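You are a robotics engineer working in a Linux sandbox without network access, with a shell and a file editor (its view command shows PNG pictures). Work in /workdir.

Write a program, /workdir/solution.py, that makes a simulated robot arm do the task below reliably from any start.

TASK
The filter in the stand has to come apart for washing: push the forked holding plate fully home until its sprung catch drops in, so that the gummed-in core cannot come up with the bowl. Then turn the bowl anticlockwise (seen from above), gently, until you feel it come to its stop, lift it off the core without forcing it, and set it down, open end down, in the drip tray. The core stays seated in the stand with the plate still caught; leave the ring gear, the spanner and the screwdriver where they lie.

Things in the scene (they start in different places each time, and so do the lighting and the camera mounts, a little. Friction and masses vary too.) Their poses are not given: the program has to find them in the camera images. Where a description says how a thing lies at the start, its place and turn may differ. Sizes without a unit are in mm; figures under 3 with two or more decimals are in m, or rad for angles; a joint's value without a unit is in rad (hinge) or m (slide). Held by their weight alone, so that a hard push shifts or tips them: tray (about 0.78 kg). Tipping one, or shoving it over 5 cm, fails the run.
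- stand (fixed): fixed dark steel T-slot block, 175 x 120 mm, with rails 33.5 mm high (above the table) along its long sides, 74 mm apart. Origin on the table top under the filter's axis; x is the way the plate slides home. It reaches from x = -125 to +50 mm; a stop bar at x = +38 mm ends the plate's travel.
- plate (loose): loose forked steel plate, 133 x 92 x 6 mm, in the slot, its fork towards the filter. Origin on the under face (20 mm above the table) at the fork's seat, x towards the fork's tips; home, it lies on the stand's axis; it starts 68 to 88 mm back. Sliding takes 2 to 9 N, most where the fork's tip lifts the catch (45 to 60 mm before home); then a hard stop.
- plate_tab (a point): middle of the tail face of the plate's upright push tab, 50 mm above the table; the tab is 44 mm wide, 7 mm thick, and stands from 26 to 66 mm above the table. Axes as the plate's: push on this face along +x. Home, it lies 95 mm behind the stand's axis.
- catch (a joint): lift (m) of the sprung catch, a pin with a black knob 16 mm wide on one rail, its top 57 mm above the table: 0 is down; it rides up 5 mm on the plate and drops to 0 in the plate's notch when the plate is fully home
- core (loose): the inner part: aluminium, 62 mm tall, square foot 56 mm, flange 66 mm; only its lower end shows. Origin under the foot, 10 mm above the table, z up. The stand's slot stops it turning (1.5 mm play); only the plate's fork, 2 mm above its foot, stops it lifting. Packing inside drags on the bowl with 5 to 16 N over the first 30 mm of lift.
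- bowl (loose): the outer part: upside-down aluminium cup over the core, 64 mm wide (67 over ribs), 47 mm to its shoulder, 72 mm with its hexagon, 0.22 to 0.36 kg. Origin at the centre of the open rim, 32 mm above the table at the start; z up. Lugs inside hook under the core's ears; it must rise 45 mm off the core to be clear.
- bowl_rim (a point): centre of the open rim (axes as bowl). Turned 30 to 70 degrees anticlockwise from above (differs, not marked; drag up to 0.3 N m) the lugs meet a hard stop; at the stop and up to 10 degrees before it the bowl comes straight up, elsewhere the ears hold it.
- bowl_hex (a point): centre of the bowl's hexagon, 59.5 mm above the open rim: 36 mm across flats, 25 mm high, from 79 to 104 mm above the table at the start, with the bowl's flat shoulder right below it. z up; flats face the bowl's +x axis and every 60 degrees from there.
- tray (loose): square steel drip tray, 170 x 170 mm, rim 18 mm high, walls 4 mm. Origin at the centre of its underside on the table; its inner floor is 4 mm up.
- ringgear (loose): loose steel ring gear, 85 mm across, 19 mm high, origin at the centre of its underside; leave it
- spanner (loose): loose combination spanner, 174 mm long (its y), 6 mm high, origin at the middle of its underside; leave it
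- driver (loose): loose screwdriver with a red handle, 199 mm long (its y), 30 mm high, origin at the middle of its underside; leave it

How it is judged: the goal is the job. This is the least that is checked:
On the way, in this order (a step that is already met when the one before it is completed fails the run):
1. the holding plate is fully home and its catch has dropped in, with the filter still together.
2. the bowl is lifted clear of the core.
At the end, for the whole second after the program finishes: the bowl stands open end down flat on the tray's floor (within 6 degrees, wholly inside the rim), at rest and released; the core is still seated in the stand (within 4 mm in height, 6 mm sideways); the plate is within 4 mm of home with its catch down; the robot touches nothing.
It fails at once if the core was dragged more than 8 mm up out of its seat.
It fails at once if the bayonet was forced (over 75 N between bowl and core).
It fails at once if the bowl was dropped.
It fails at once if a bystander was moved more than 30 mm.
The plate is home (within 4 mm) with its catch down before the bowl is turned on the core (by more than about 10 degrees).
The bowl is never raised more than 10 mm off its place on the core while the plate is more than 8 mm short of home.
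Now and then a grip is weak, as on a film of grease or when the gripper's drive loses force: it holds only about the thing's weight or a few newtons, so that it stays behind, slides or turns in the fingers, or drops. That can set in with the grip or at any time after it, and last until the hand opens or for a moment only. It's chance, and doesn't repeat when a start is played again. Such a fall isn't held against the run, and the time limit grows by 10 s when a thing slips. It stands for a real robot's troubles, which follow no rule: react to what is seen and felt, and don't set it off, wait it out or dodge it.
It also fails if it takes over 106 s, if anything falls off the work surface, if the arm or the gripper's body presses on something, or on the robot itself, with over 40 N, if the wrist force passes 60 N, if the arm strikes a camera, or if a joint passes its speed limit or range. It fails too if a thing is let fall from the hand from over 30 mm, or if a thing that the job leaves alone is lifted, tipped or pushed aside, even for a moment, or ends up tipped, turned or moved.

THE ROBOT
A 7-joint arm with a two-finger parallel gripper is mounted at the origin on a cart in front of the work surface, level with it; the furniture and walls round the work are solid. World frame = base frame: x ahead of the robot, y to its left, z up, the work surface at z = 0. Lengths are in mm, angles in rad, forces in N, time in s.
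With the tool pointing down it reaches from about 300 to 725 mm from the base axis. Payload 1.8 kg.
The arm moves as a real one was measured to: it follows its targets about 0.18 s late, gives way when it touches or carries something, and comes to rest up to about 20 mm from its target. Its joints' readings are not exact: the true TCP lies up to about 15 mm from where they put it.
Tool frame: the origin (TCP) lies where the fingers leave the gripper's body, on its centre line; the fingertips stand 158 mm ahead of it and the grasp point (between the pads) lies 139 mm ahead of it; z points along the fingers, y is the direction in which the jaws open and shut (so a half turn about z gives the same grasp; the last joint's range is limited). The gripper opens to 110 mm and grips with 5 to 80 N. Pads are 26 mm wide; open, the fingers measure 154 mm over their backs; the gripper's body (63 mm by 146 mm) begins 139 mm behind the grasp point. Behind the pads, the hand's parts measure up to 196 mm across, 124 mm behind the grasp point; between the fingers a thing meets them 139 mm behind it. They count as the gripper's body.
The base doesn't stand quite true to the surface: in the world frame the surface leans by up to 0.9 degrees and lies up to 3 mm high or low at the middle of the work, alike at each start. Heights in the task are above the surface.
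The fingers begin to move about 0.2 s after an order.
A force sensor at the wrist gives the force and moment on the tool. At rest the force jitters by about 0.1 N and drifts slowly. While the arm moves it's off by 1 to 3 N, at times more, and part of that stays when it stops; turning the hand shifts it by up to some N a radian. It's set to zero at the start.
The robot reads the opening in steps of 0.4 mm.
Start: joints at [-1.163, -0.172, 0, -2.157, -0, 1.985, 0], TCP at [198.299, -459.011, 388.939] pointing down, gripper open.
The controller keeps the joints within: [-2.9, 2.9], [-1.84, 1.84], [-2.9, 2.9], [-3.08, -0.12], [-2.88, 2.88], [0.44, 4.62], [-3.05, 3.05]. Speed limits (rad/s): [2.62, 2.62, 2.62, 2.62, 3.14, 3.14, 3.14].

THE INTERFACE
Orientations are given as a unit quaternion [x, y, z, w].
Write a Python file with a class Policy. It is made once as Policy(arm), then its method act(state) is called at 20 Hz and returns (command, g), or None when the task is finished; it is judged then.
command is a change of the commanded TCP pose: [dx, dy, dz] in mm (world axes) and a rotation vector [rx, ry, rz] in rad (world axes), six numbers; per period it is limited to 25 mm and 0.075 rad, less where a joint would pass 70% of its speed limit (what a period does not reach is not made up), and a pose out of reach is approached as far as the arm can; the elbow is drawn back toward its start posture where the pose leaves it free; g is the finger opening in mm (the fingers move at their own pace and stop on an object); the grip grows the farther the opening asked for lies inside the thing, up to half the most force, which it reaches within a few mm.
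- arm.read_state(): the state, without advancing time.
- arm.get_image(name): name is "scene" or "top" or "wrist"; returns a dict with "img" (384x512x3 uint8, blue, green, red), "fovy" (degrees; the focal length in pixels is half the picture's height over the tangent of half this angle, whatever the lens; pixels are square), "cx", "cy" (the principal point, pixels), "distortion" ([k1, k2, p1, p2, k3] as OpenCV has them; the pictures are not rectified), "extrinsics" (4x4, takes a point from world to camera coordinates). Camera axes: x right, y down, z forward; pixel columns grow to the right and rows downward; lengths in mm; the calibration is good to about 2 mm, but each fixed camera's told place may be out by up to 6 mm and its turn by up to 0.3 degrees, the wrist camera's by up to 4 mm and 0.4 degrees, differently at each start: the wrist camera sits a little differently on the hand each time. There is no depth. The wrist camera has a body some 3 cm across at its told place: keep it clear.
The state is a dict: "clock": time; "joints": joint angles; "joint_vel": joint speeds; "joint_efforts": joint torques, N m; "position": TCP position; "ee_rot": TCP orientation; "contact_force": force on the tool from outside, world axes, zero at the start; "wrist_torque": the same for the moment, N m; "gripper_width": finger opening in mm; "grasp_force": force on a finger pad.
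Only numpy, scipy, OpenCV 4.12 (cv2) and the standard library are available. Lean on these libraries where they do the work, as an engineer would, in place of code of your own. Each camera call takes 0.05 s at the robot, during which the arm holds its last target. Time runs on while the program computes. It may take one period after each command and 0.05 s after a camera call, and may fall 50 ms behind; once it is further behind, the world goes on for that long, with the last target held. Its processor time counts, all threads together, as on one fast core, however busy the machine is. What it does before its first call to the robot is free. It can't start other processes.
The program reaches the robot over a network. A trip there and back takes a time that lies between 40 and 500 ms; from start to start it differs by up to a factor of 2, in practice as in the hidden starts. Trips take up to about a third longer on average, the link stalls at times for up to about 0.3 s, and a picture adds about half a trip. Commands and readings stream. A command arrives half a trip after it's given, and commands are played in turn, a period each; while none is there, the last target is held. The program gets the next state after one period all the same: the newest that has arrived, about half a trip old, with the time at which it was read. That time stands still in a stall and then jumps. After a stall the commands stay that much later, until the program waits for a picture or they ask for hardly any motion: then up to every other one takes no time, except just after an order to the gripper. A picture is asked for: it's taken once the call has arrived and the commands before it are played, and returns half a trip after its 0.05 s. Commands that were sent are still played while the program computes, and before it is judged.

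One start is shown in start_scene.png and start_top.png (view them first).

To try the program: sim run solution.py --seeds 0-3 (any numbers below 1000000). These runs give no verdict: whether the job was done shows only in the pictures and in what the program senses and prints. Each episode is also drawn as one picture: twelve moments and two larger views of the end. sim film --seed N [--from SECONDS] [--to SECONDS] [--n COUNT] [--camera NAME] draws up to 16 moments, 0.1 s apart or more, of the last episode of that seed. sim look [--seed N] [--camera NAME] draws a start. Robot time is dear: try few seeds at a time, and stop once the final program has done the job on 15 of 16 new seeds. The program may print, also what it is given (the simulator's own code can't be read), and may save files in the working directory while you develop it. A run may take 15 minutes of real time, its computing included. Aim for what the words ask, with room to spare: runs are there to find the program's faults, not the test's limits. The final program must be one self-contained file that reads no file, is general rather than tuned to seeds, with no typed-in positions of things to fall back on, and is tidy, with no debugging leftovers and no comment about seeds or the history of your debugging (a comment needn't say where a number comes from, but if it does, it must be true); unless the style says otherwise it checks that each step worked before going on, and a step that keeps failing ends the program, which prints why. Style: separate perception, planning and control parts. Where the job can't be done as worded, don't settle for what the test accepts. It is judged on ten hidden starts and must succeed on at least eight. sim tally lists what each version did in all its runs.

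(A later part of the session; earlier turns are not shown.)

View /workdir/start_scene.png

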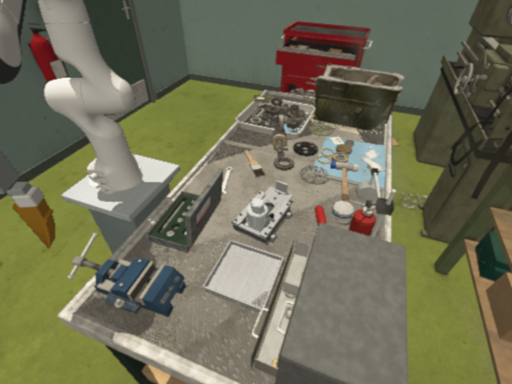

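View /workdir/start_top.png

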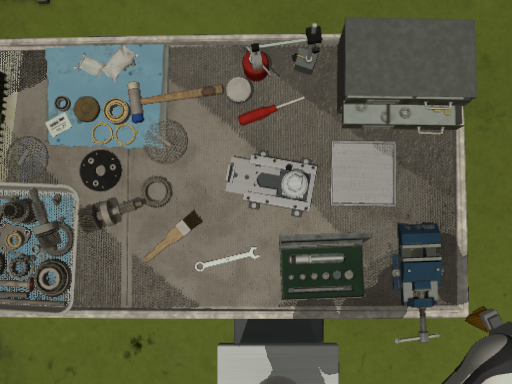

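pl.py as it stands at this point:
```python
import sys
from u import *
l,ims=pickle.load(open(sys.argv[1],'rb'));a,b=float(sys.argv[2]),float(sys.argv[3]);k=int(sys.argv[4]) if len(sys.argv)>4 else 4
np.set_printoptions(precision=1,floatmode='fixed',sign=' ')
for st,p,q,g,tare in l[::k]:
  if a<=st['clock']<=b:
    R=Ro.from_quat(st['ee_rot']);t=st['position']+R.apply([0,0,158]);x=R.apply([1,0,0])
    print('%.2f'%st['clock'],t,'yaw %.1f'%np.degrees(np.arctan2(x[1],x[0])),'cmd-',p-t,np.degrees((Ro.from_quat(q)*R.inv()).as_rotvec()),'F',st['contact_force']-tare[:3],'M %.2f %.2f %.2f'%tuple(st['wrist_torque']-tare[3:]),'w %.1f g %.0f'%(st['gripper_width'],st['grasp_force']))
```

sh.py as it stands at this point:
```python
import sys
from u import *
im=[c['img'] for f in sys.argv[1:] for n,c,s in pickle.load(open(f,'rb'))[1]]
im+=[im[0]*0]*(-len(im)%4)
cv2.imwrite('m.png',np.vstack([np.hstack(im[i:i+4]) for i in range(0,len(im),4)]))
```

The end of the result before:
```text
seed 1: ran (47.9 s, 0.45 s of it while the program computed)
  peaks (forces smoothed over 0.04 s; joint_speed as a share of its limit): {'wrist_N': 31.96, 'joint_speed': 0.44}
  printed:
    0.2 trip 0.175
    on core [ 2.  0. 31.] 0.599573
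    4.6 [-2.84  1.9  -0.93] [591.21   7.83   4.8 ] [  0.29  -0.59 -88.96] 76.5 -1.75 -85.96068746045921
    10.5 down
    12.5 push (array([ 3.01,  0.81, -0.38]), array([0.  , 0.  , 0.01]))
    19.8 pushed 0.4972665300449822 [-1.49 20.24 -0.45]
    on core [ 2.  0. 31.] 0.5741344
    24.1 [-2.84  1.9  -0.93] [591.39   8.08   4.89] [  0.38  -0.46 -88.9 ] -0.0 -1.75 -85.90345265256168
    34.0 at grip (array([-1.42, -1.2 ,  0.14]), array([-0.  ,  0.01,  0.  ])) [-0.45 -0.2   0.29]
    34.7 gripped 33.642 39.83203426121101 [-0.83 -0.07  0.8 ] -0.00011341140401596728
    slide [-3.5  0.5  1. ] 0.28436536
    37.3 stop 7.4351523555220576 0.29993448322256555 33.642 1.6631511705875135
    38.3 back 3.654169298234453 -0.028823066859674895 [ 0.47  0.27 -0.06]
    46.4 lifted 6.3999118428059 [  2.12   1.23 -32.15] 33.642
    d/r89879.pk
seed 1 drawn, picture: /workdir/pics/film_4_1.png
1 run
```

```bash
cd /workdir; python3 pl.py d/r89879.pk 8 21 6; python3 pl.py d/r89879.pk 27 34 6;python3 pl.py d/r89879.pk 34 38.4 2; python3 pl.py d/r89879.pk 38.4 47 6; python3 sh.py d/r89879.pk
```

View /workdir/m.png

```text
8.00 [ 584.0  203.7   83.5] yaw -88.1 cmd- [ 3.9  1.1  4.8] [ 0.4 -1.6 -1.0] F [-0.8 -0.5  0.4] M 0.04 -0.11 -0.03 w 6.0 g 0
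8.29 [ 584.5  203.0   83.4] yaw -88.1 cmd- [ 6.0  2.6  8.2] [ 0.9 -2.7 -1.6] F [-1.4 -0.4  0.4] M 0.05 -0.08 -0.01 w 6.0 g 0
8.58 [ 591.4  204.8   86.2] yaw -88.6 cmd- [-0.8  0.8  5.4] [ 0.7 -1.5 -1.1] F [-1.1 -0.2  0.0] M 0.05 -0.06 -0.03 w 6.0 g 0
8.89 [ 592.0  204.3   87.1] yaw -88.7 cmd- [-1.4  1.3  4.5] [ 0.8 -1.3 -1.0] F [-1.3 -0.5  0.1] M 0.05 -0.05 -0.04 w 6.0 g 0
9.20 [ 592.2  203.7   87.0] yaw -88.7 cmd- [-5.8  2.5  5.2] [ 1.4 -1.3 -1.3] F [-1.1 -0.4  0.2] M 0.04 -0.04 -0.02 w 6.0 g 0
9.49 [ 591.2  203.1   86.9] yaw -88.7 cmd- [-4.8  3.1  5.4] [ 1.4 -1.2 -1.3] F [-1.1 -0.3 -0.3] M 0.07 -0.04 -0.02 w 6.0 g 0
9.79 [ 589.4  202.4   87.8] yaw -88.8 cmd- [-3.0  3.8  4.4] [ 1.4 -1.1 -1.2] F [-1.2 -0.4  0.5] M 0.06 -0.02 0.00 w 6.0 g 0
10.08 [ 589.3  202.3   87.8] yaw -88.8 cmd- [-4.6  5.9  4.4] [ 2.0 -0.9 -1.3] F [-1.1 -0.4  0.3] M 0.06 -0.05 -0.02 w 6.0 g 0
10.39 [ 587.9  204.5   87.4] yaw -89.3 cmd- [-3.2  3.7  4.8] [ 1.5 -1.1 -0.9] F [-1.1 -0.5  0.0] M 0.05 -0.07 -0.03 w 6.0 g 0
10.68 [ 587.6  204.5   87.5] yaw -89.3 cmd- [-3.0  3.8 -4.1] [ 1.5 -1.1 -0.7] F [ 0.0  0.1 -0.1] M -0.00 -0.01 0.00 w 6.0 g 0
11.00 [ 586.8  204.3   84.2] yaw -89.4 cmd- [ -2.1   4.1 -11.3] [ 1.5 -0.9 -0.6] F [ 0.1 -0.2  0.1] M -0.00 -0.01 0.02 w 6.0 g 0
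11.29 [ 583.7  203.2   76.9] yaw -89.4 cmd- [  1.7   5.5 -14.5] [ 1.5 -0.8 -0.5] F [-0.3 -0.0 -0.1] M -0.01 0.03 0.03 w 6.0 g 0
11.60 [ 582.7  203.0   67.7] yaw -89.4 cmd- [  3.8   6.1 -15.8] [ 1.5 -0.7 -0.3] F [-0.6  0.2 -0.1] M -0.01 0.02 0.01 w 6.0 g 0
11.90 [ 583.7  203.5   56.6] yaw -89.4 cmd- [  3.9   6.0 -13.5] [ 1.5 -0.8 -0.2] F [-0.2  0.2  0.5] M -0.01 0.03 0.02 w 6.0 g 0
12.18 [ 584.5  203.9   46.7] yaw -89.4 cmd- [ 3.0  5.5 -3.5] [ 1.5 -0.8 -0.2] F [-0.1  0.2 -0.1] M 0.00 0.01 0.02 w 6.0 g 0
12.50 [ 584.4  203.9   43.2] yaw -89.4 cmd- [ 3.3  4.3  0.0] [ 1.5 -0.9 -0.2] F [-0.2  0.1  0.1] M -0.01 0.00 0.01 w 6.0 g 0
12.80 [ 584.5  203.8   43.2] yaw -89.5 cmd- [ 4.1 -3.1  0.0] [ 1.5 -0.9  0.0] F [-0.3  0.2  0.2] M 0.03 -0.01 -0.00 w 6.0 g 0
13.06 [ 586.0  199.5   43.1] yaw -89.8 cmd- [ 3.4 -6.3  0.0] [ 1.6 -0.8  0.6] F [-0.3  0.2 -0.0] M 0.00 0.02 -0.01 w 6.0 g 0
13.39 [ 588.1  193.7   43.1] yaw -89.8 cmd- [ 1.5 -7.9  0.1] [ 1.7 -0.8  0.8] F [-0.2  1.0  0.1] M 0.21 0.02 0.01 w 6.0 g 0
13.69 [ 589.3  188.4   42.2] yaw -89.5 cmd- [  0.0 -10.2   1.1] [ 1.7 -0.8  0.7] F [-0.0  0.8 -0.0] M 0.25 0.02 -0.01 w 6.0 g 0
13.97 [ 590.1  181.1   40.7] yaw -89.4 cmd- [ -1.1 -10.4   3.2] [ 1.7 -0.9  0.6] F [-0.3  1.1  0.3] M 0.25 0.07 -0.01 w 6.0 g 0
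14.28 [ 590.3  177.6   39.9] yaw -89.2 cmd- [ -1.9 -14.4   4.9] [ 1.4 -1.0  0.6] F [-0.7  2.5  0.8] M 0.70 0.18 -0.03 w 6.0 g 1
14.60 [ 589.9  171.6   39.8] yaw -89.0 cmd- [ -1.8 -15.8   5.9] [ 1.2 -1.1  0.4] F [-0.2  3.2 -0.4] M 0.89 0.15 0.03 w 6.0 g 1
14.90 [ 589.1  165.0   39.8] yaw -88.9 cmd- [ -1.3 -16.8   6.9] [ 1.1 -1.1  0.3] F [-0.5  2.7 -0.7] M 0.83 0.12 0.03 w 6.0 g 1
15.20 [ 589.0  154.7   39.8] yaw -89.0 cmd- [ -1.2 -13.9   8.0] [ 1.2 -1.2  0.4] F [-0.3  1.5 -1.6] M 0.59 0.06 0.03 w 6.0 g 1
15.49 [ 588.9  147.4   40.8] yaw -89.0 cmd- [ -1.1 -10.4   7.4] [ 1.2 -1.2  0.4] F [-0.2  1.7 -0.9] M 0.60 0.06 0.01 w 6.0 g 1
15.79 [ 588.7  141.2   41.8] yaw -89.0 cmd- [-1.0 -4.2  6.4] [ 1.2 -1.2  0.5] F [-0.3  1.8 -1.2] M 0.53 0.05 0.03 w 6.0 g 1
16.33 [ 588.7  140.7   42.2] yaw -89.1 cmd- [-0.9 -7.5  6.2] [ 1.2 -1.2  0.5] F [-0.5  1.6 -0.8] M 0.47 0.04 0.02 w 6.0 g 1
16.65 [ 588.7  139.5   42.2] yaw -89.0 cmd- [ -0.8 -13.7   6.7] [ 1.1 -1.2  0.5] F [-0.6  2.2 -0.8] M 0.63 0.07 0.02 w 6.0 g 1
16.95 [ 588.8  132.5   42.1] yaw -89.0 cmd- [ -0.7 -14.2   7.2] [ 1.1 -1.3  0.4] F [-0.4  1.9 -0.6] M 0.60 0.07 0.02 w 6.0 g 1
17.24 [ 589.0  124.8   42.6] yaw -89.0 cmd- [ -0.9 -14.0   7.1] [ 1.1 -1.3  0.5] F [-0.1  1.2 -1.0] M 0.31 -0.01 0.01 w 6.0 g 0
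17.52 [ 589.2  118.0   43.6] yaw -89.0 cmd- [ -1.0 -14.8   6.2] [ 1.0 -1.2  0.5] F [-0.1  3.6 -1.3] M 1.15 -0.00 0.02 w 6.0 g 2
17.84 [ 589.2  117.8   43.8] yaw -88.8 cmd- [ -1.0 -22.1   6.1] [ 0.8 -1.1  0.3] F [-0.4  6.4 -0.6] M 1.96 0.17 -0.00 w 6.0 g 3
18.13 [ 589.2  117.4   45.2] yaw -88.8 cmd- [ -0.9 -29.1   4.5] [ 0.2 -1.0  0.3] F [-0.6  8.7 -1.0] M 2.84 0.21 -0.01 w 6.0 g 4
18.44 [ 589.2  117.3   45.3] yaw -88.8 cmd- [ -0.8 -36.5   4.1] [-0.4 -1.0  0.2] F [-0.9 11.2 -0.3] M 3.67 0.30 0.00 w 6.0 g 6
18.73 [ 589.2  117.2   45.3] yaw -88.8 cmd- [ -0.7 -43.9   3.7] [-1.0 -0.9  0.2] F [-0.9 13.4 -0.5] M 4.44 0.32 -0.03 w 6.0 g 7
19.04 [ 589.2  117.0   45.3] yaw -88.8 cmd- [ -0.6 -51.3   3.4] [-1.5 -0.9  0.1] F [-1.1 15.9 -0.5] M 5.26 0.41 -0.02 w 6.0 g 8
19.32 [ 589.2  116.9   45.3] yaw -88.8 cmd- [ -0.5 -57.4   3.1] [-1.9 -0.9  0.1] F [-1.3 18.3 -0.5] M 6.01 0.47 -0.06 w 6.0 g 9
19.61 [ 589.2  116.7   45.3] yaw -88.8 cmd- [ -0.5 -57.2   3.1] [-2.0 -0.9  0.1] F [-1.5 20.4 -0.3] M 6.70 0.54 -0.05 w 6.0 g 10
19.95 [ 589.2  116.7   45.3] yaw -88.8 cmd- [ -0.7 -49.9   3.0] [-2.0 -0.9  0.1] F [-1.5 20.2 -0.4] M 6.65 0.54 -0.06 w 6.0 g 10
20.23 [ 589.2  117.0   45.3] yaw -88.8 cmd- [-1.4 -9.3  2.6] [-2.0 -0.9  0.1] F [-1.0 17.5 -0.4] M 5.72 0.35 -0.04 w 6.0 g 9
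20.55 [ 588.9  117.9   45.3] yaw -88.2 cmd- [-1.5  8.8  3.3] [-1.3 -0.8 -0.5] F [ 0.4  3.1 -1.1] M 1.10 -0.09 -0.03 w 6.0 g 2
20.84 [ 587.5  124.9   45.3] yaw -88.0 cmd- [-0.1  1.8 41.2] [-0.0 -0.5 -0.7] F [-0.0  0.2 -0.0] M 0.06 0.04 -0.01 w 6.0 g 0
27.23 [ 593.0    5.8  119.3] yaw 3.9 cmd- [-1.4  3.1  4.7] [ 1.1 -0.7  0.6] F [ 2.4  4.4 -0.1] M -0.00 0.07 0.09 w 62.0 g 0
27.53 [ 593.0    6.6  119.5] yaw 4.0 cmd- [-3.4  2.9  5.8] [ 1.1 -0.8  0.7] F [ 2.3  4.6 -0.2] M 0.03 0.07 0.08 w 62.0 g 0
27.83 [ 593.3    6.9  120.1] yaw 4.0 cmd- [-3.7  2.6  5.2] [ 1.1 -0.8  0.6] F [ 2.4  4.7 -0.1] M 0.03 0.08 0.09 w 62.0 g 0
28.12 [ 593.8    7.1  121.6] yaw 4.1 cmd- [-4.2  2.4  3.7] [ 1.0 -0.6  0.6] F [ 2.6  4.7 -0.1] M 0.01 0.08 0.09 w 62.0 g 0
28.43 [ 593.8    7.3  121.6] yaw 4.1 cmd- [-6.8  1.8  3.1] [ 0.9 -0.6  0.6] F [ 2.5  4.5 -0.3] M 0.03 0.07 0.09 w 62.0 g 0
28.73 [ 592.1    7.3  120.8] yaw 4.1 cmd- [-5.1  1.9  3.8] [ 0.9 -0.7  0.6] F [ 2.3  4.7 -0.3] M 0.01 0.12 0.11 w 62.0 g 0
29.37 [ 591.1    7.5  120.9] yaw 4.1 cmd- [-4.1  1.6  3.0] [ 0.8 -0.7  0.6] F [ 0.0  0.2 -0.0] M -0.01 -0.00 0.00 w 62.0 g 0
29.68 [ 591.0    7.5  120.8] yaw 4.1 cmd- [-4.0  1.6 -7.2] [ 0.8 -0.7  0.6] F [ 0.2  0.1  0.0] M -0.01 -0.02 0.01 w 62.0 g 0
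29.98 [ 589.7    7.6  116.1] yaw 4.1 cmd- [ -2.7   1.5 -17.7] [ 0.8 -0.6  0.6] F [-0.0  0.2  0.4] M -0.00 -0.03 0.01 w 62.0 g 0
30.27 [ 586.3    7.7  104.7] yaw 4.1 cmd- [  0.6   1.4 -14.8] [ 0.8 -0.4  0.6] F [-0.1  0.0  0.3] M -0.02 0.02 0.02 w 62.0 g 0
30.56 [ 585.6    7.7   92.9] yaw 4.1 cmd- [ 1.4  1.4 -3.3] [ 0.8 -0.5  0.6] F [ 0.0  0.1  0.1] M -0.00 0.02 0.00 w 62.0 g 0
30.88 [ 585.7    7.7   90.3] yaw 4.1 cmd- [ 1.7  1.3 -1.0] [ 0.8 -0.5  0.6] F [-0.1  0.1  0.4] M -0.02 -0.00 0.00 w 62.0 g 0
31.15 [ 585.8    7.8   90.3] yaw 4.1 cmd- [ 5.8  0.4 -4.6] [ 0.5 -0.4  0.6] F [-0.1  0.1  0.2] M -0.01 0.01 0.02 w 62.0 g 0
31.47 [ 586.6    7.7   87.5] yaw 4.1 cmd- [ 5.0  0.5 -1.8] [ 0.5 -0.4  0.6] F [-0.2 -0.0  0.5] M 0.00 -0.01 -0.01 w 62.0 g 0
31.77 [ 586.5    7.8   85.9] yaw 4.1 cmd- [ 5.7  0.3 -0.2] [ 0.5 -0.5  0.6] F [-0.4 -0.0  0.3] M -0.02 0.00 0.00 w 62.0 g 0
32.08 [ 586.5    7.8   85.9] yaw 4.1 cmd- [ 9.0 -0.6 -0.1] [ 0.3 -0.4  0.6] F [-0.5  0.0  0.3] M -0.02 0.02 -0.00 w 62.0 g 0
32.37 [ 587.8    7.8   86.0] yaw 4.1 cmd- [ 7.7 -0.6 -0.2] [ 0.3 -0.3  0.6] F [-0.3  0.1  0.3] M -0.00 -0.02 -0.01 w 62.0 g 0
32.67 [ 588.2    7.8   85.6] yaw 4.1 cmd- [ 9.7 -1.6  0.3] [ 0.0 -0.2  0.6] F [-0.5 -0.1  0.5] M -0.01 0.01 -0.01 w 62.0 g 0
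32.97 [ 589.4    7.9   86.0] yaw 4.1 cmd- [ 8.5 -1.6 -0.0] [ 0.0 -0.2  0.6] F [-0.7 -0.0  0.8] M -0.01 0.02 -0.01 w 62.0 g 0
33.26 [ 591.9    7.9   85.7] yaw 4.1 cmd- [ 6.0 -1.7  0.2] [ 0.0 -0.1  0.6] F [-0.2 -0.1  0.5] M -0.00 0.00 -0.02 w 62.0 g 0
33.57 [ 592.0    7.9   85.5] yaw 4.1 cmd- [ 5.0 -2.7  0.8] [-0.2  0.2  0.7] F [-0.6 -0.1  0.4] M -0.01 0.02 -0.01 w 62.0 g 0
33.86 [ 592.2    7.9   85.7] yaw 4.1 cmd- [ 4.7 -2.7  0.6] [-0.2  0.2  0.7] F [-0.4 -0.0  0.3] M -0.02 0.01 0.00 w 62.0 g 0
34.08 [ 592.3    7.9   85.8] yaw 4.1 cmd- [ 4.6 -2.7  0.5] [-0.2  0.2  0.7] F [-0.0 -0.1  0.0] M -0.01 -0.01 0.01 w 62.0 g 0
34.17 [ 592.3    7.9   85.8] yaw 4.1 cmd- [ 4.6 -2.7  0.5] [-0.2  0.2  0.7] F [-0.0 -0.1 -0.0] M 0.02 -0.00 -0.02 w 62.0 g 0
34.27 [ 592.3    7.9   85.8] yaw 4.1 cmd- [ 4.6 -2.7  0.5] [-0.2  0.2  0.7] F [-0.0 -0.0 -0.1] M -0.01 -0.01 -0.02 w 62.0 g 0
34.37 [ 592.3    7.9   85.8] yaw 4.1 cmd- [ 4.6 -2.7  0.5] [-0.2  0.2  0.7] F [-0.1 -0.1 -0.0] M 0.00 0.00 0.00 w 55.2 g 0
34.48 [ 592.4    8.0   85.8] yaw 4.1 cmd- [ 4.6 -2.8  0.5] [-0.2  0.2  0.6] F [-0.3 -0.4 -1.0] M -0.22 0.20 0.00 w 33.6 g 40
34.56 [ 592.4    8.0   85.8] yaw 4.1 cmd- [ 4.6 -2.8  0.5] [-0.2  0.2  0.6] F [-0.7 -0.2  1.0] M -0.04 0.30 -0.01 w 33.6 g 40
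34.67 [ 592.4    8.0   85.8] yaw 4.1 cmd- [ 4.6 -2.8  0.5] [-0.2  0.2  0.6] F [-0.8 -0.0  0.8] M 0.02 0.28 -0.00 w 33.6 g 40
35.03 [ 592.4    8.0   85.7] yaw 4.1 cmd- [ 4.6 -2.8  0.5] [-0.2  0.2  1.1] F [-0.8 -0.1  0.8] M -0.01 0.28 -0.01 w 33.6 g 40
35.13 [ 592.4    8.0   85.8] yaw 4.1 cmd- [ 4.6 -2.8  0.5] [-0.2  0.2  1.6] F [-0.8 -0.0  0.8] M 0.02 0.26 0.01 w 33.6 g 40
35.23 [ 592.4    8.0   85.7] yaw 4.1 cmd- [ 4.6 -2.8  0.5] [-0.2  0.2  2.1] F [-0.7 -0.1  0.8] M -0.06 0.27 -0.00 w 33.6 g 40
35.33 [ 592.4    8.0   85.8] yaw 4.2 cmd- [ 4.6 -2.8  0.5] [-0.2  0.2  2.6] F [-0.6 -0.3  0.7] M -0.05 0.25 -0.04 w 33.6 g 40
35.43 [ 592.4    8.0   85.7] yaw 4.5 cmd- [ 4.6 -2.8  0.5] [-0.2  0.2  2.8] F [-0.2  0.0  0.5] M -0.07 0.07 -0.04 w 33.6 g 40
35.53 [ 592.4    8.0   85.7] yaw 4.9 cmd- [ 4.6 -2.9  0.5] [-0.2  0.2  2.9] F [ 0.1 -0.2  0.2] M -0.09 0.01 -0.04 w 33.6 g 40
35.60 [ 592.4    8.1   85.7] yaw 5.2 cmd- [ 4.6 -2.9  0.5] [-0.2  0.2  3.0] F [-0.1 -0.2  0.2] M -0.08 0.01 -0.04 w 33.6 g 40
35.73 [ 592.4    8.1   85.7] yaw 5.8 cmd- [ 4.6 -2.9  0.5] [-0.2  0.2  2.9] F [-0.2 -0.0  0.4] M -0.09 0.04 -0.03 w 33.6 g 40
35.82 [ 592.4    8.2   85.7] yaw 6.2 cmd- [ 4.6 -3.0  0.5] [-0.3  0.2  3.0] F [-0.4  0.2  0.7] M -0.07 0.16 -0.07 w 33.6 g 40
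35.92 [ 592.4    8.4   85.7] yaw 6.7 cmd- [ 4.6 -3.2  0.5] [-0.3  0.2  3.1] F [-0.8  0.5  1.2] M -0.03 0.20 -0.08 w 33.6 g 40
36.02 [ 592.4    8.6   85.7] yaw 7.1 cmd- [ 4.6 -3.4  0.5] [-0.3  0.2  3.1] F [-0.9  0.4  0.9] M -0.05 0.25 -0.08 w 33.6 g 40
36.13 [ 592.4    8.8   85.7] yaw 7.6 cmd- [ 4.6 -3.6  0.5] [-0.3  0.2  3.1] F [-1.2  0.5  1.4] M -0.04 0.41 -0.15 w 33.6 g 40
36.23 [ 592.4    8.9   85.7] yaw 8.0 cmd- [ 4.6 -3.7  0.5] [-0.3  0.2  3.2] F [-1.8  0.6  2.0] M -0.02 0.58 -0.22 w 33.6 g 40
36.32 [ 592.4    8.9   85.7] yaw 8.3 cmd- [ 4.6 -3.8  0.5] [-0.3  0.2  3.4] F [-1.4  0.6  0.9] M 0.01 0.44 -0.28 w 33.6 g 40
36.42 [ 592.4    9.0   85.7] yaw 8.6 cmd- [ 4.6 -3.8  0.5] [-0.3  0.2  3.6] F [-0.9  0.5  0.8] M 0.04 0.36 -0.35 w 33.6 g 40
36.52 [ 592.4    9.0   85.7] yaw 8.9 cmd- [ 4.6 -3.8  0.5] [-0.3  0.2  3.8] F [-1.4  0.6  0.6] M 0.10 0.50 -0.42 w 33.6 g 40
36.62 [ 592.4    9.0   85.7] yaw 9.3 cmd- [ 4.6 -3.8  0.5] [-0.3  0.2  4.0] F [-1.1  0.8  0.4] M 0.11 0.37 -0.49 w 33.6 g 40
36.73 [ 592.4    9.0   85.7] yaw 9.7 cmd- [ 4.5 -3.9  0.6] [-0.4  0.2  3.6] F [ 1.2  1.0 -1.0] M 0.16 -0.43 -0.47 w 33.6 g 40
36.82 [ 592.6    9.4   85.7] yaw 10.3 cmd- [ 4.3 -4.2  0.5] [-0.4  0.2  3.0] F [-1.7  0.4  1.0] M -0.07 0.52 -0.40 w 33.6 g 40
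36.89 [ 592.6    9.3   85.7] yaw 10.7 cmd- [ 4.3 -4.1  0.5] [-0.4  0.2  2.5] F [-2.9  0.1  2.2] M -0.06 0.85 -0.32 w 33.6 g 40
37.03 [ 592.6    9.0   85.7] yaw 11.2 cmd- [ 4.3 -3.9  0.5] [-0.4  0.2  2.0] F [-3.0  0.6  2.8] M 0.08 1.01 -0.41 w 33.6 g 40
37.13 [ 592.6    9.0   85.7] yaw 11.3 cmd- [ 4.3 -3.9  0.6] [-0.4  0.2  1.9] F [ 0.1  0.7  0.1] M 0.08 -0.01 -0.27 w 33.6 g 40
37.21 [ 592.8    9.1   85.7] yaw 11.5 cmd- [ 4.2 -3.9  0.6] [-0.4  0.2  1.8] F [ 0.3  0.7  0.1] M 0.06 -0.02 -0.29 w 33.6 g 40
37.33 [ 592.8    9.0   85.7] yaw 11.6 cmd- [ 4.1 -3.9  0.6] [-0.4  0.2  1.4] F [ 0.4  0.7 -0.1] M 0.07 -0.08 -0.29 w 33.6 g 40
37.42 [ 592.8    9.0   85.7] yaw 11.6 cmd- [ 4.1 -3.9  0.6] [-0.3  0.2 -0.4] F [ 0.4  0.8 -0.1] M 0.07 -0.08 -0.29 w 33.6 g 40
37.52 [ 592.8    9.0   85.7] yaw 11.6 cmd- [ 4.1 -3.9  0.6] [-0.3  0.2 -3.0] F [ 0.4  0.8 -0.2] M 0.09 -0.08 -0.31 w 33.6 g 40
37.62 [ 592.8    9.1   85.7] yaw 11.6 cmd- [ 4.1 -3.9  0.6] [-0.3  0.2 -4.8] F [ 0.5  0.8 -0.2] M 0.09 -0.08 -0.27 w 33.6 g 40
37.73 [ 592.8    9.0   85.7] yaw 11.6 cmd- [ 4.1 -3.8  0.6] [-0.3  0.2 -5.0] F [ 0.4  1.3 -0.2] M 0.24 -0.09 -0.26 w 33.6 g 40
37.81 [ 592.8    9.0   85.7] yaw 11.0 cmd- [ 4.1 -3.8  0.6] [-0.3  0.2 -4.5] F [ 0.4  0.7 -0.1] M 0.02 -0.11 -0.01 w 33.6 g 40
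37.92 [ 592.8    8.9   85.7] yaw 9.4 cmd- [ 4.1 -3.8  0.6] [-0.3  0.2 -2.9] F [-0.1  0.5  0.3] M -0.11 -0.03 0.05 w 33.6 g 40
38.02 [ 592.8    8.9   85.7] yaw 8.4 cmd- [ 4.1 -3.7  0.6] [-0.3  0.2 -1.8] F [-0.1  0.1  0.2] M -0.11 -0.03 0.03 w 33.6 g 40
38.13 [ 592.8    8.9   85.7] yaw 7.9 cmd- [ 4.1 -3.7  0.6] [-0.3  0.2 -1.4] F [ 0.3  0.2  0.1] M -0.10 -0.02 0.03 w 33.6 g 40
38.23 [ 592.8    8.9   85.7] yaw 7.8 cmd- [ 4.1 -3.7  0.6] [-0.3  0.2 -1.2] F [ 0.5  0.3 -0.1] M -0.09 -0.05 0.02 w 33.6 g 40
38.33 [ 592.8    8.9   85.7] yaw 7.8 cmd- [ 4.1 -3.7  1.6] [-0.3  0.2 -1.2] F [ 0.5  0.1  0.0] M -0.11 -0.04 0.03 w 33.6 g 40
38.62 [ 592.8    8.9   85.7] yaw 7.7 cmd- [ 4.1 -3.7  4.5] [-0.3  0.2 -1.1] F [ 0.4  0.1 -0.3] M -0.09 -0.01 0.05 w 33.6 g 40
38.92 [ 592.9    8.9   85.8] yaw 7.7 cmd- [ 4.0 -3.6  7.5] [-0.3  0.2 -1.1] F [ 0.1  0.2 -1.3] M -0.06 0.06 0.02 w 33.6 g 40
39.22 [ 592.9    8.9   85.8] yaw 7.7 cmd- [ 3.9 -3.6  9.0] [-0.3  0.2 -1.1] F [-0.1  0.2 -1.9] M -0.08 0.14 0.02 w 33.6 g 40
39.52 [ 593.0    8.8   85.8] yaw 7.7 cmd- [ 3.9 -3.6 11.9] [-0.3  0.2 -1.1] F [-0.1  0.1 -2.4] M -0.08 0.16 0.04 w 33.6 g 40
39.83 [ 593.0    8.8   85.9] yaw 7.7 cmd- [ 3.8 -3.6 14.9] [-0.3  0.2 -1.1] F [-0.4  0.3 -3.6] M -0.04 0.23 0.00 w 33.6 g 40
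40.11 [ 593.1    8.8   86.0] yaw 7.7 cmd- [ 3.7 -3.5 17.8] [-0.3  0.3 -1.1] F [-0.5  0.2 -4.7] M -0.04 0.24 0.01 w 33.6 g 40
40.43 [ 593.1    8.8   86.1] yaw 7.7 cmd- [ 3.7 -3.5 20.7] [-0.3  0.2 -1.1] F [ 0.2  0.3 -7.0] M -0.02 0.01 -0.01 w 33.6 g 40
40.73 [ 592.6    8.8   86.3] yaw 7.7 cmd- [ 4.2 -3.5 23.5] [-0.3  0.1 -1.0] F [ 0.1  0.2 -8.1] M -0.02 -0.01 0.01 w 33.6 g 40
41.02 [ 593.1    8.9   88.0] yaw 7.7 cmd- [ 3.6 -3.5 24.8] [-0.3  0.0 -1.0] F [ 0.2  0.5 -7.8] M 0.00 -0.04 0.00 w 33.6 g 40
41.33 [ 593.0    8.9   88.3] yaw 7.7 cmd- [ 3.7 -3.4 27.4] [-0.3 -0.1 -1.0] F [ 0.4  0.7 -9.7] M 0.06 -0.17 -0.02 w 33.6 g 40
41.62 [ 593.0    8.9   89.3] yaw 7.7 cmd- [ 3.7 -3.4 29.5] [-0.3 -0.3 -1.0] F [  0.4   1.0 -11.3] M 0.09 -0.24 -0.02 w 33.6 g 40
41.93 [ 592.9    8.8   89.4] yaw 7.7 cmd- [ 3.8 -3.4 32.4] [-0.3 -0.4 -1.0] F [  0.4   1.1 -12.0] M 0.12 -0.28 -0.02 w 33.6 g 40
42.23 [ 592.7    8.9   89.9] yaw 7.7 cmd- [ 4.0 -3.4 34.9] [-0.3 -0.6 -1.0] F [  0.4   0.8 -13.0] M 0.08 -0.30 -0.02 w 33.6 g 40
42.53 [ 592.7    8.9   90.0] yaw 7.7 cmd- [ 4.0 -3.4 37.8] [-0.3 -0.7 -0.9] F [  0.7   0.6 -14.5] M -0.02 -0.39 -0.03 w 33.6 g 40
42.83 [ 592.6    8.9   90.1] yaw 7.7 cmd- [ 4.0 -3.3 40.7] [-0.3 -0.9 -0.9] F [  0.7   0.3 -15.9] M -0.08 -0.44 -0.03 w 33.6 g 40
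43.11 [ 592.6    8.9   90.2] yaw 7.7 cmd- [ 4.0 -3.3 43.6] [-0.3 -1.0 -0.9] F [  0.8   0.2 -17.2] M -0.17 -0.50 -0.03 w 33.6 g 40
43.43 [ 592.3    8.6   91.2] yaw 7.7 cmd- [ 4.3 -3.1 45.5] [-0.3 -1.3 -0.9] F [  0.1   1.0 -17.2] M 0.13 -0.31 -0.03 w 33.6 g 40
43.73 [ 592.3    8.6   91.4] yaw 7.7 cmd- [ 4.3 -3.0 48.4] [-0.3 -1.5 -0.8] F [  0.6   0.8 -18.6] M 0.08 -0.39 -0.03 w 33.6 g 40
44.03 [ 592.3    8.6   91.5] yaw 7.7 cmd- [ 4.2 -3.0 51.3] [-0.3 -1.7 -0.8] F [  0.7   0.7 -20.2] M 0.06 -0.47 -0.05 w 33.6 g 40
44.33 [ 592.3    8.6   91.5] yaw 7.7 cmd- [ 4.2 -3.0 54.2] [-0.3 -1.9 -0.8] F [  1.1   0.9 -21.9] M 0.06 -0.53 -0.05 w 33.6 g 40
44.61 [ 592.4    8.6   91.6] yaw 7.7 cmd- [ 4.2 -3.0 57.2] [-0.3 -2.0 -0.8] F [  1.3   0.8 -23.4] M 0.05 -0.63 -0.07 w 33.6 g 40
44.93 [ 592.4    8.6   91.7] yaw 7.7 cmd- [ 4.1 -3.0 60.1] [-0.3 -2.2 -0.8] F [  1.5   1.0 -25.1] M 0.11 -0.69 -0.07 w 33.6 g 40
45.23 [ 592.4    8.6   91.8] yaw 7.7 cmd- [ 4.1 -2.9 63.0] [-0.3 -2.4 -0.7] F [  1.5   1.2 -26.6] M 0.16 -0.75 -0.06 w 33.6 g 40
45.52 [ 592.4    8.6   91.9] yaw 7.7 cmd- [ 4.1 -2.9 65.9] [-0.3 -2.5 -0.7] F [  1.9   1.2 -28.2] M 0.17 -0.83 -0.07 w 33.6 g 40
45.82 [ 592.4    8.6   92.0] yaw 7.7 cmd- [ 4.0 -2.9 68.8] [-0.3 -2.7 -0.7] F [  2.0   1.2 -29.7] M 0.19 -0.89 -0.08 w 33.6 g 40
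46.13 [ 592.5    8.6   92.1] yaw 7.7 cmd- [ 4.0 -2.9 69.2] [-0.3 -2.7 -0.7] F [  2.0   1.4 -31.5] M 0.19 -0.94 -0.09 w 33.6 g 40
46.43 [ 592.5    8.6   92.1] yaw 7.7 cmd- [ 4.0 -2.9 69.2] [-0.3 -2.7 -0.7] F [  2.1   1.2 -32.1] M 0.19 -0.99 -0.10 w 33.6 g 40
```

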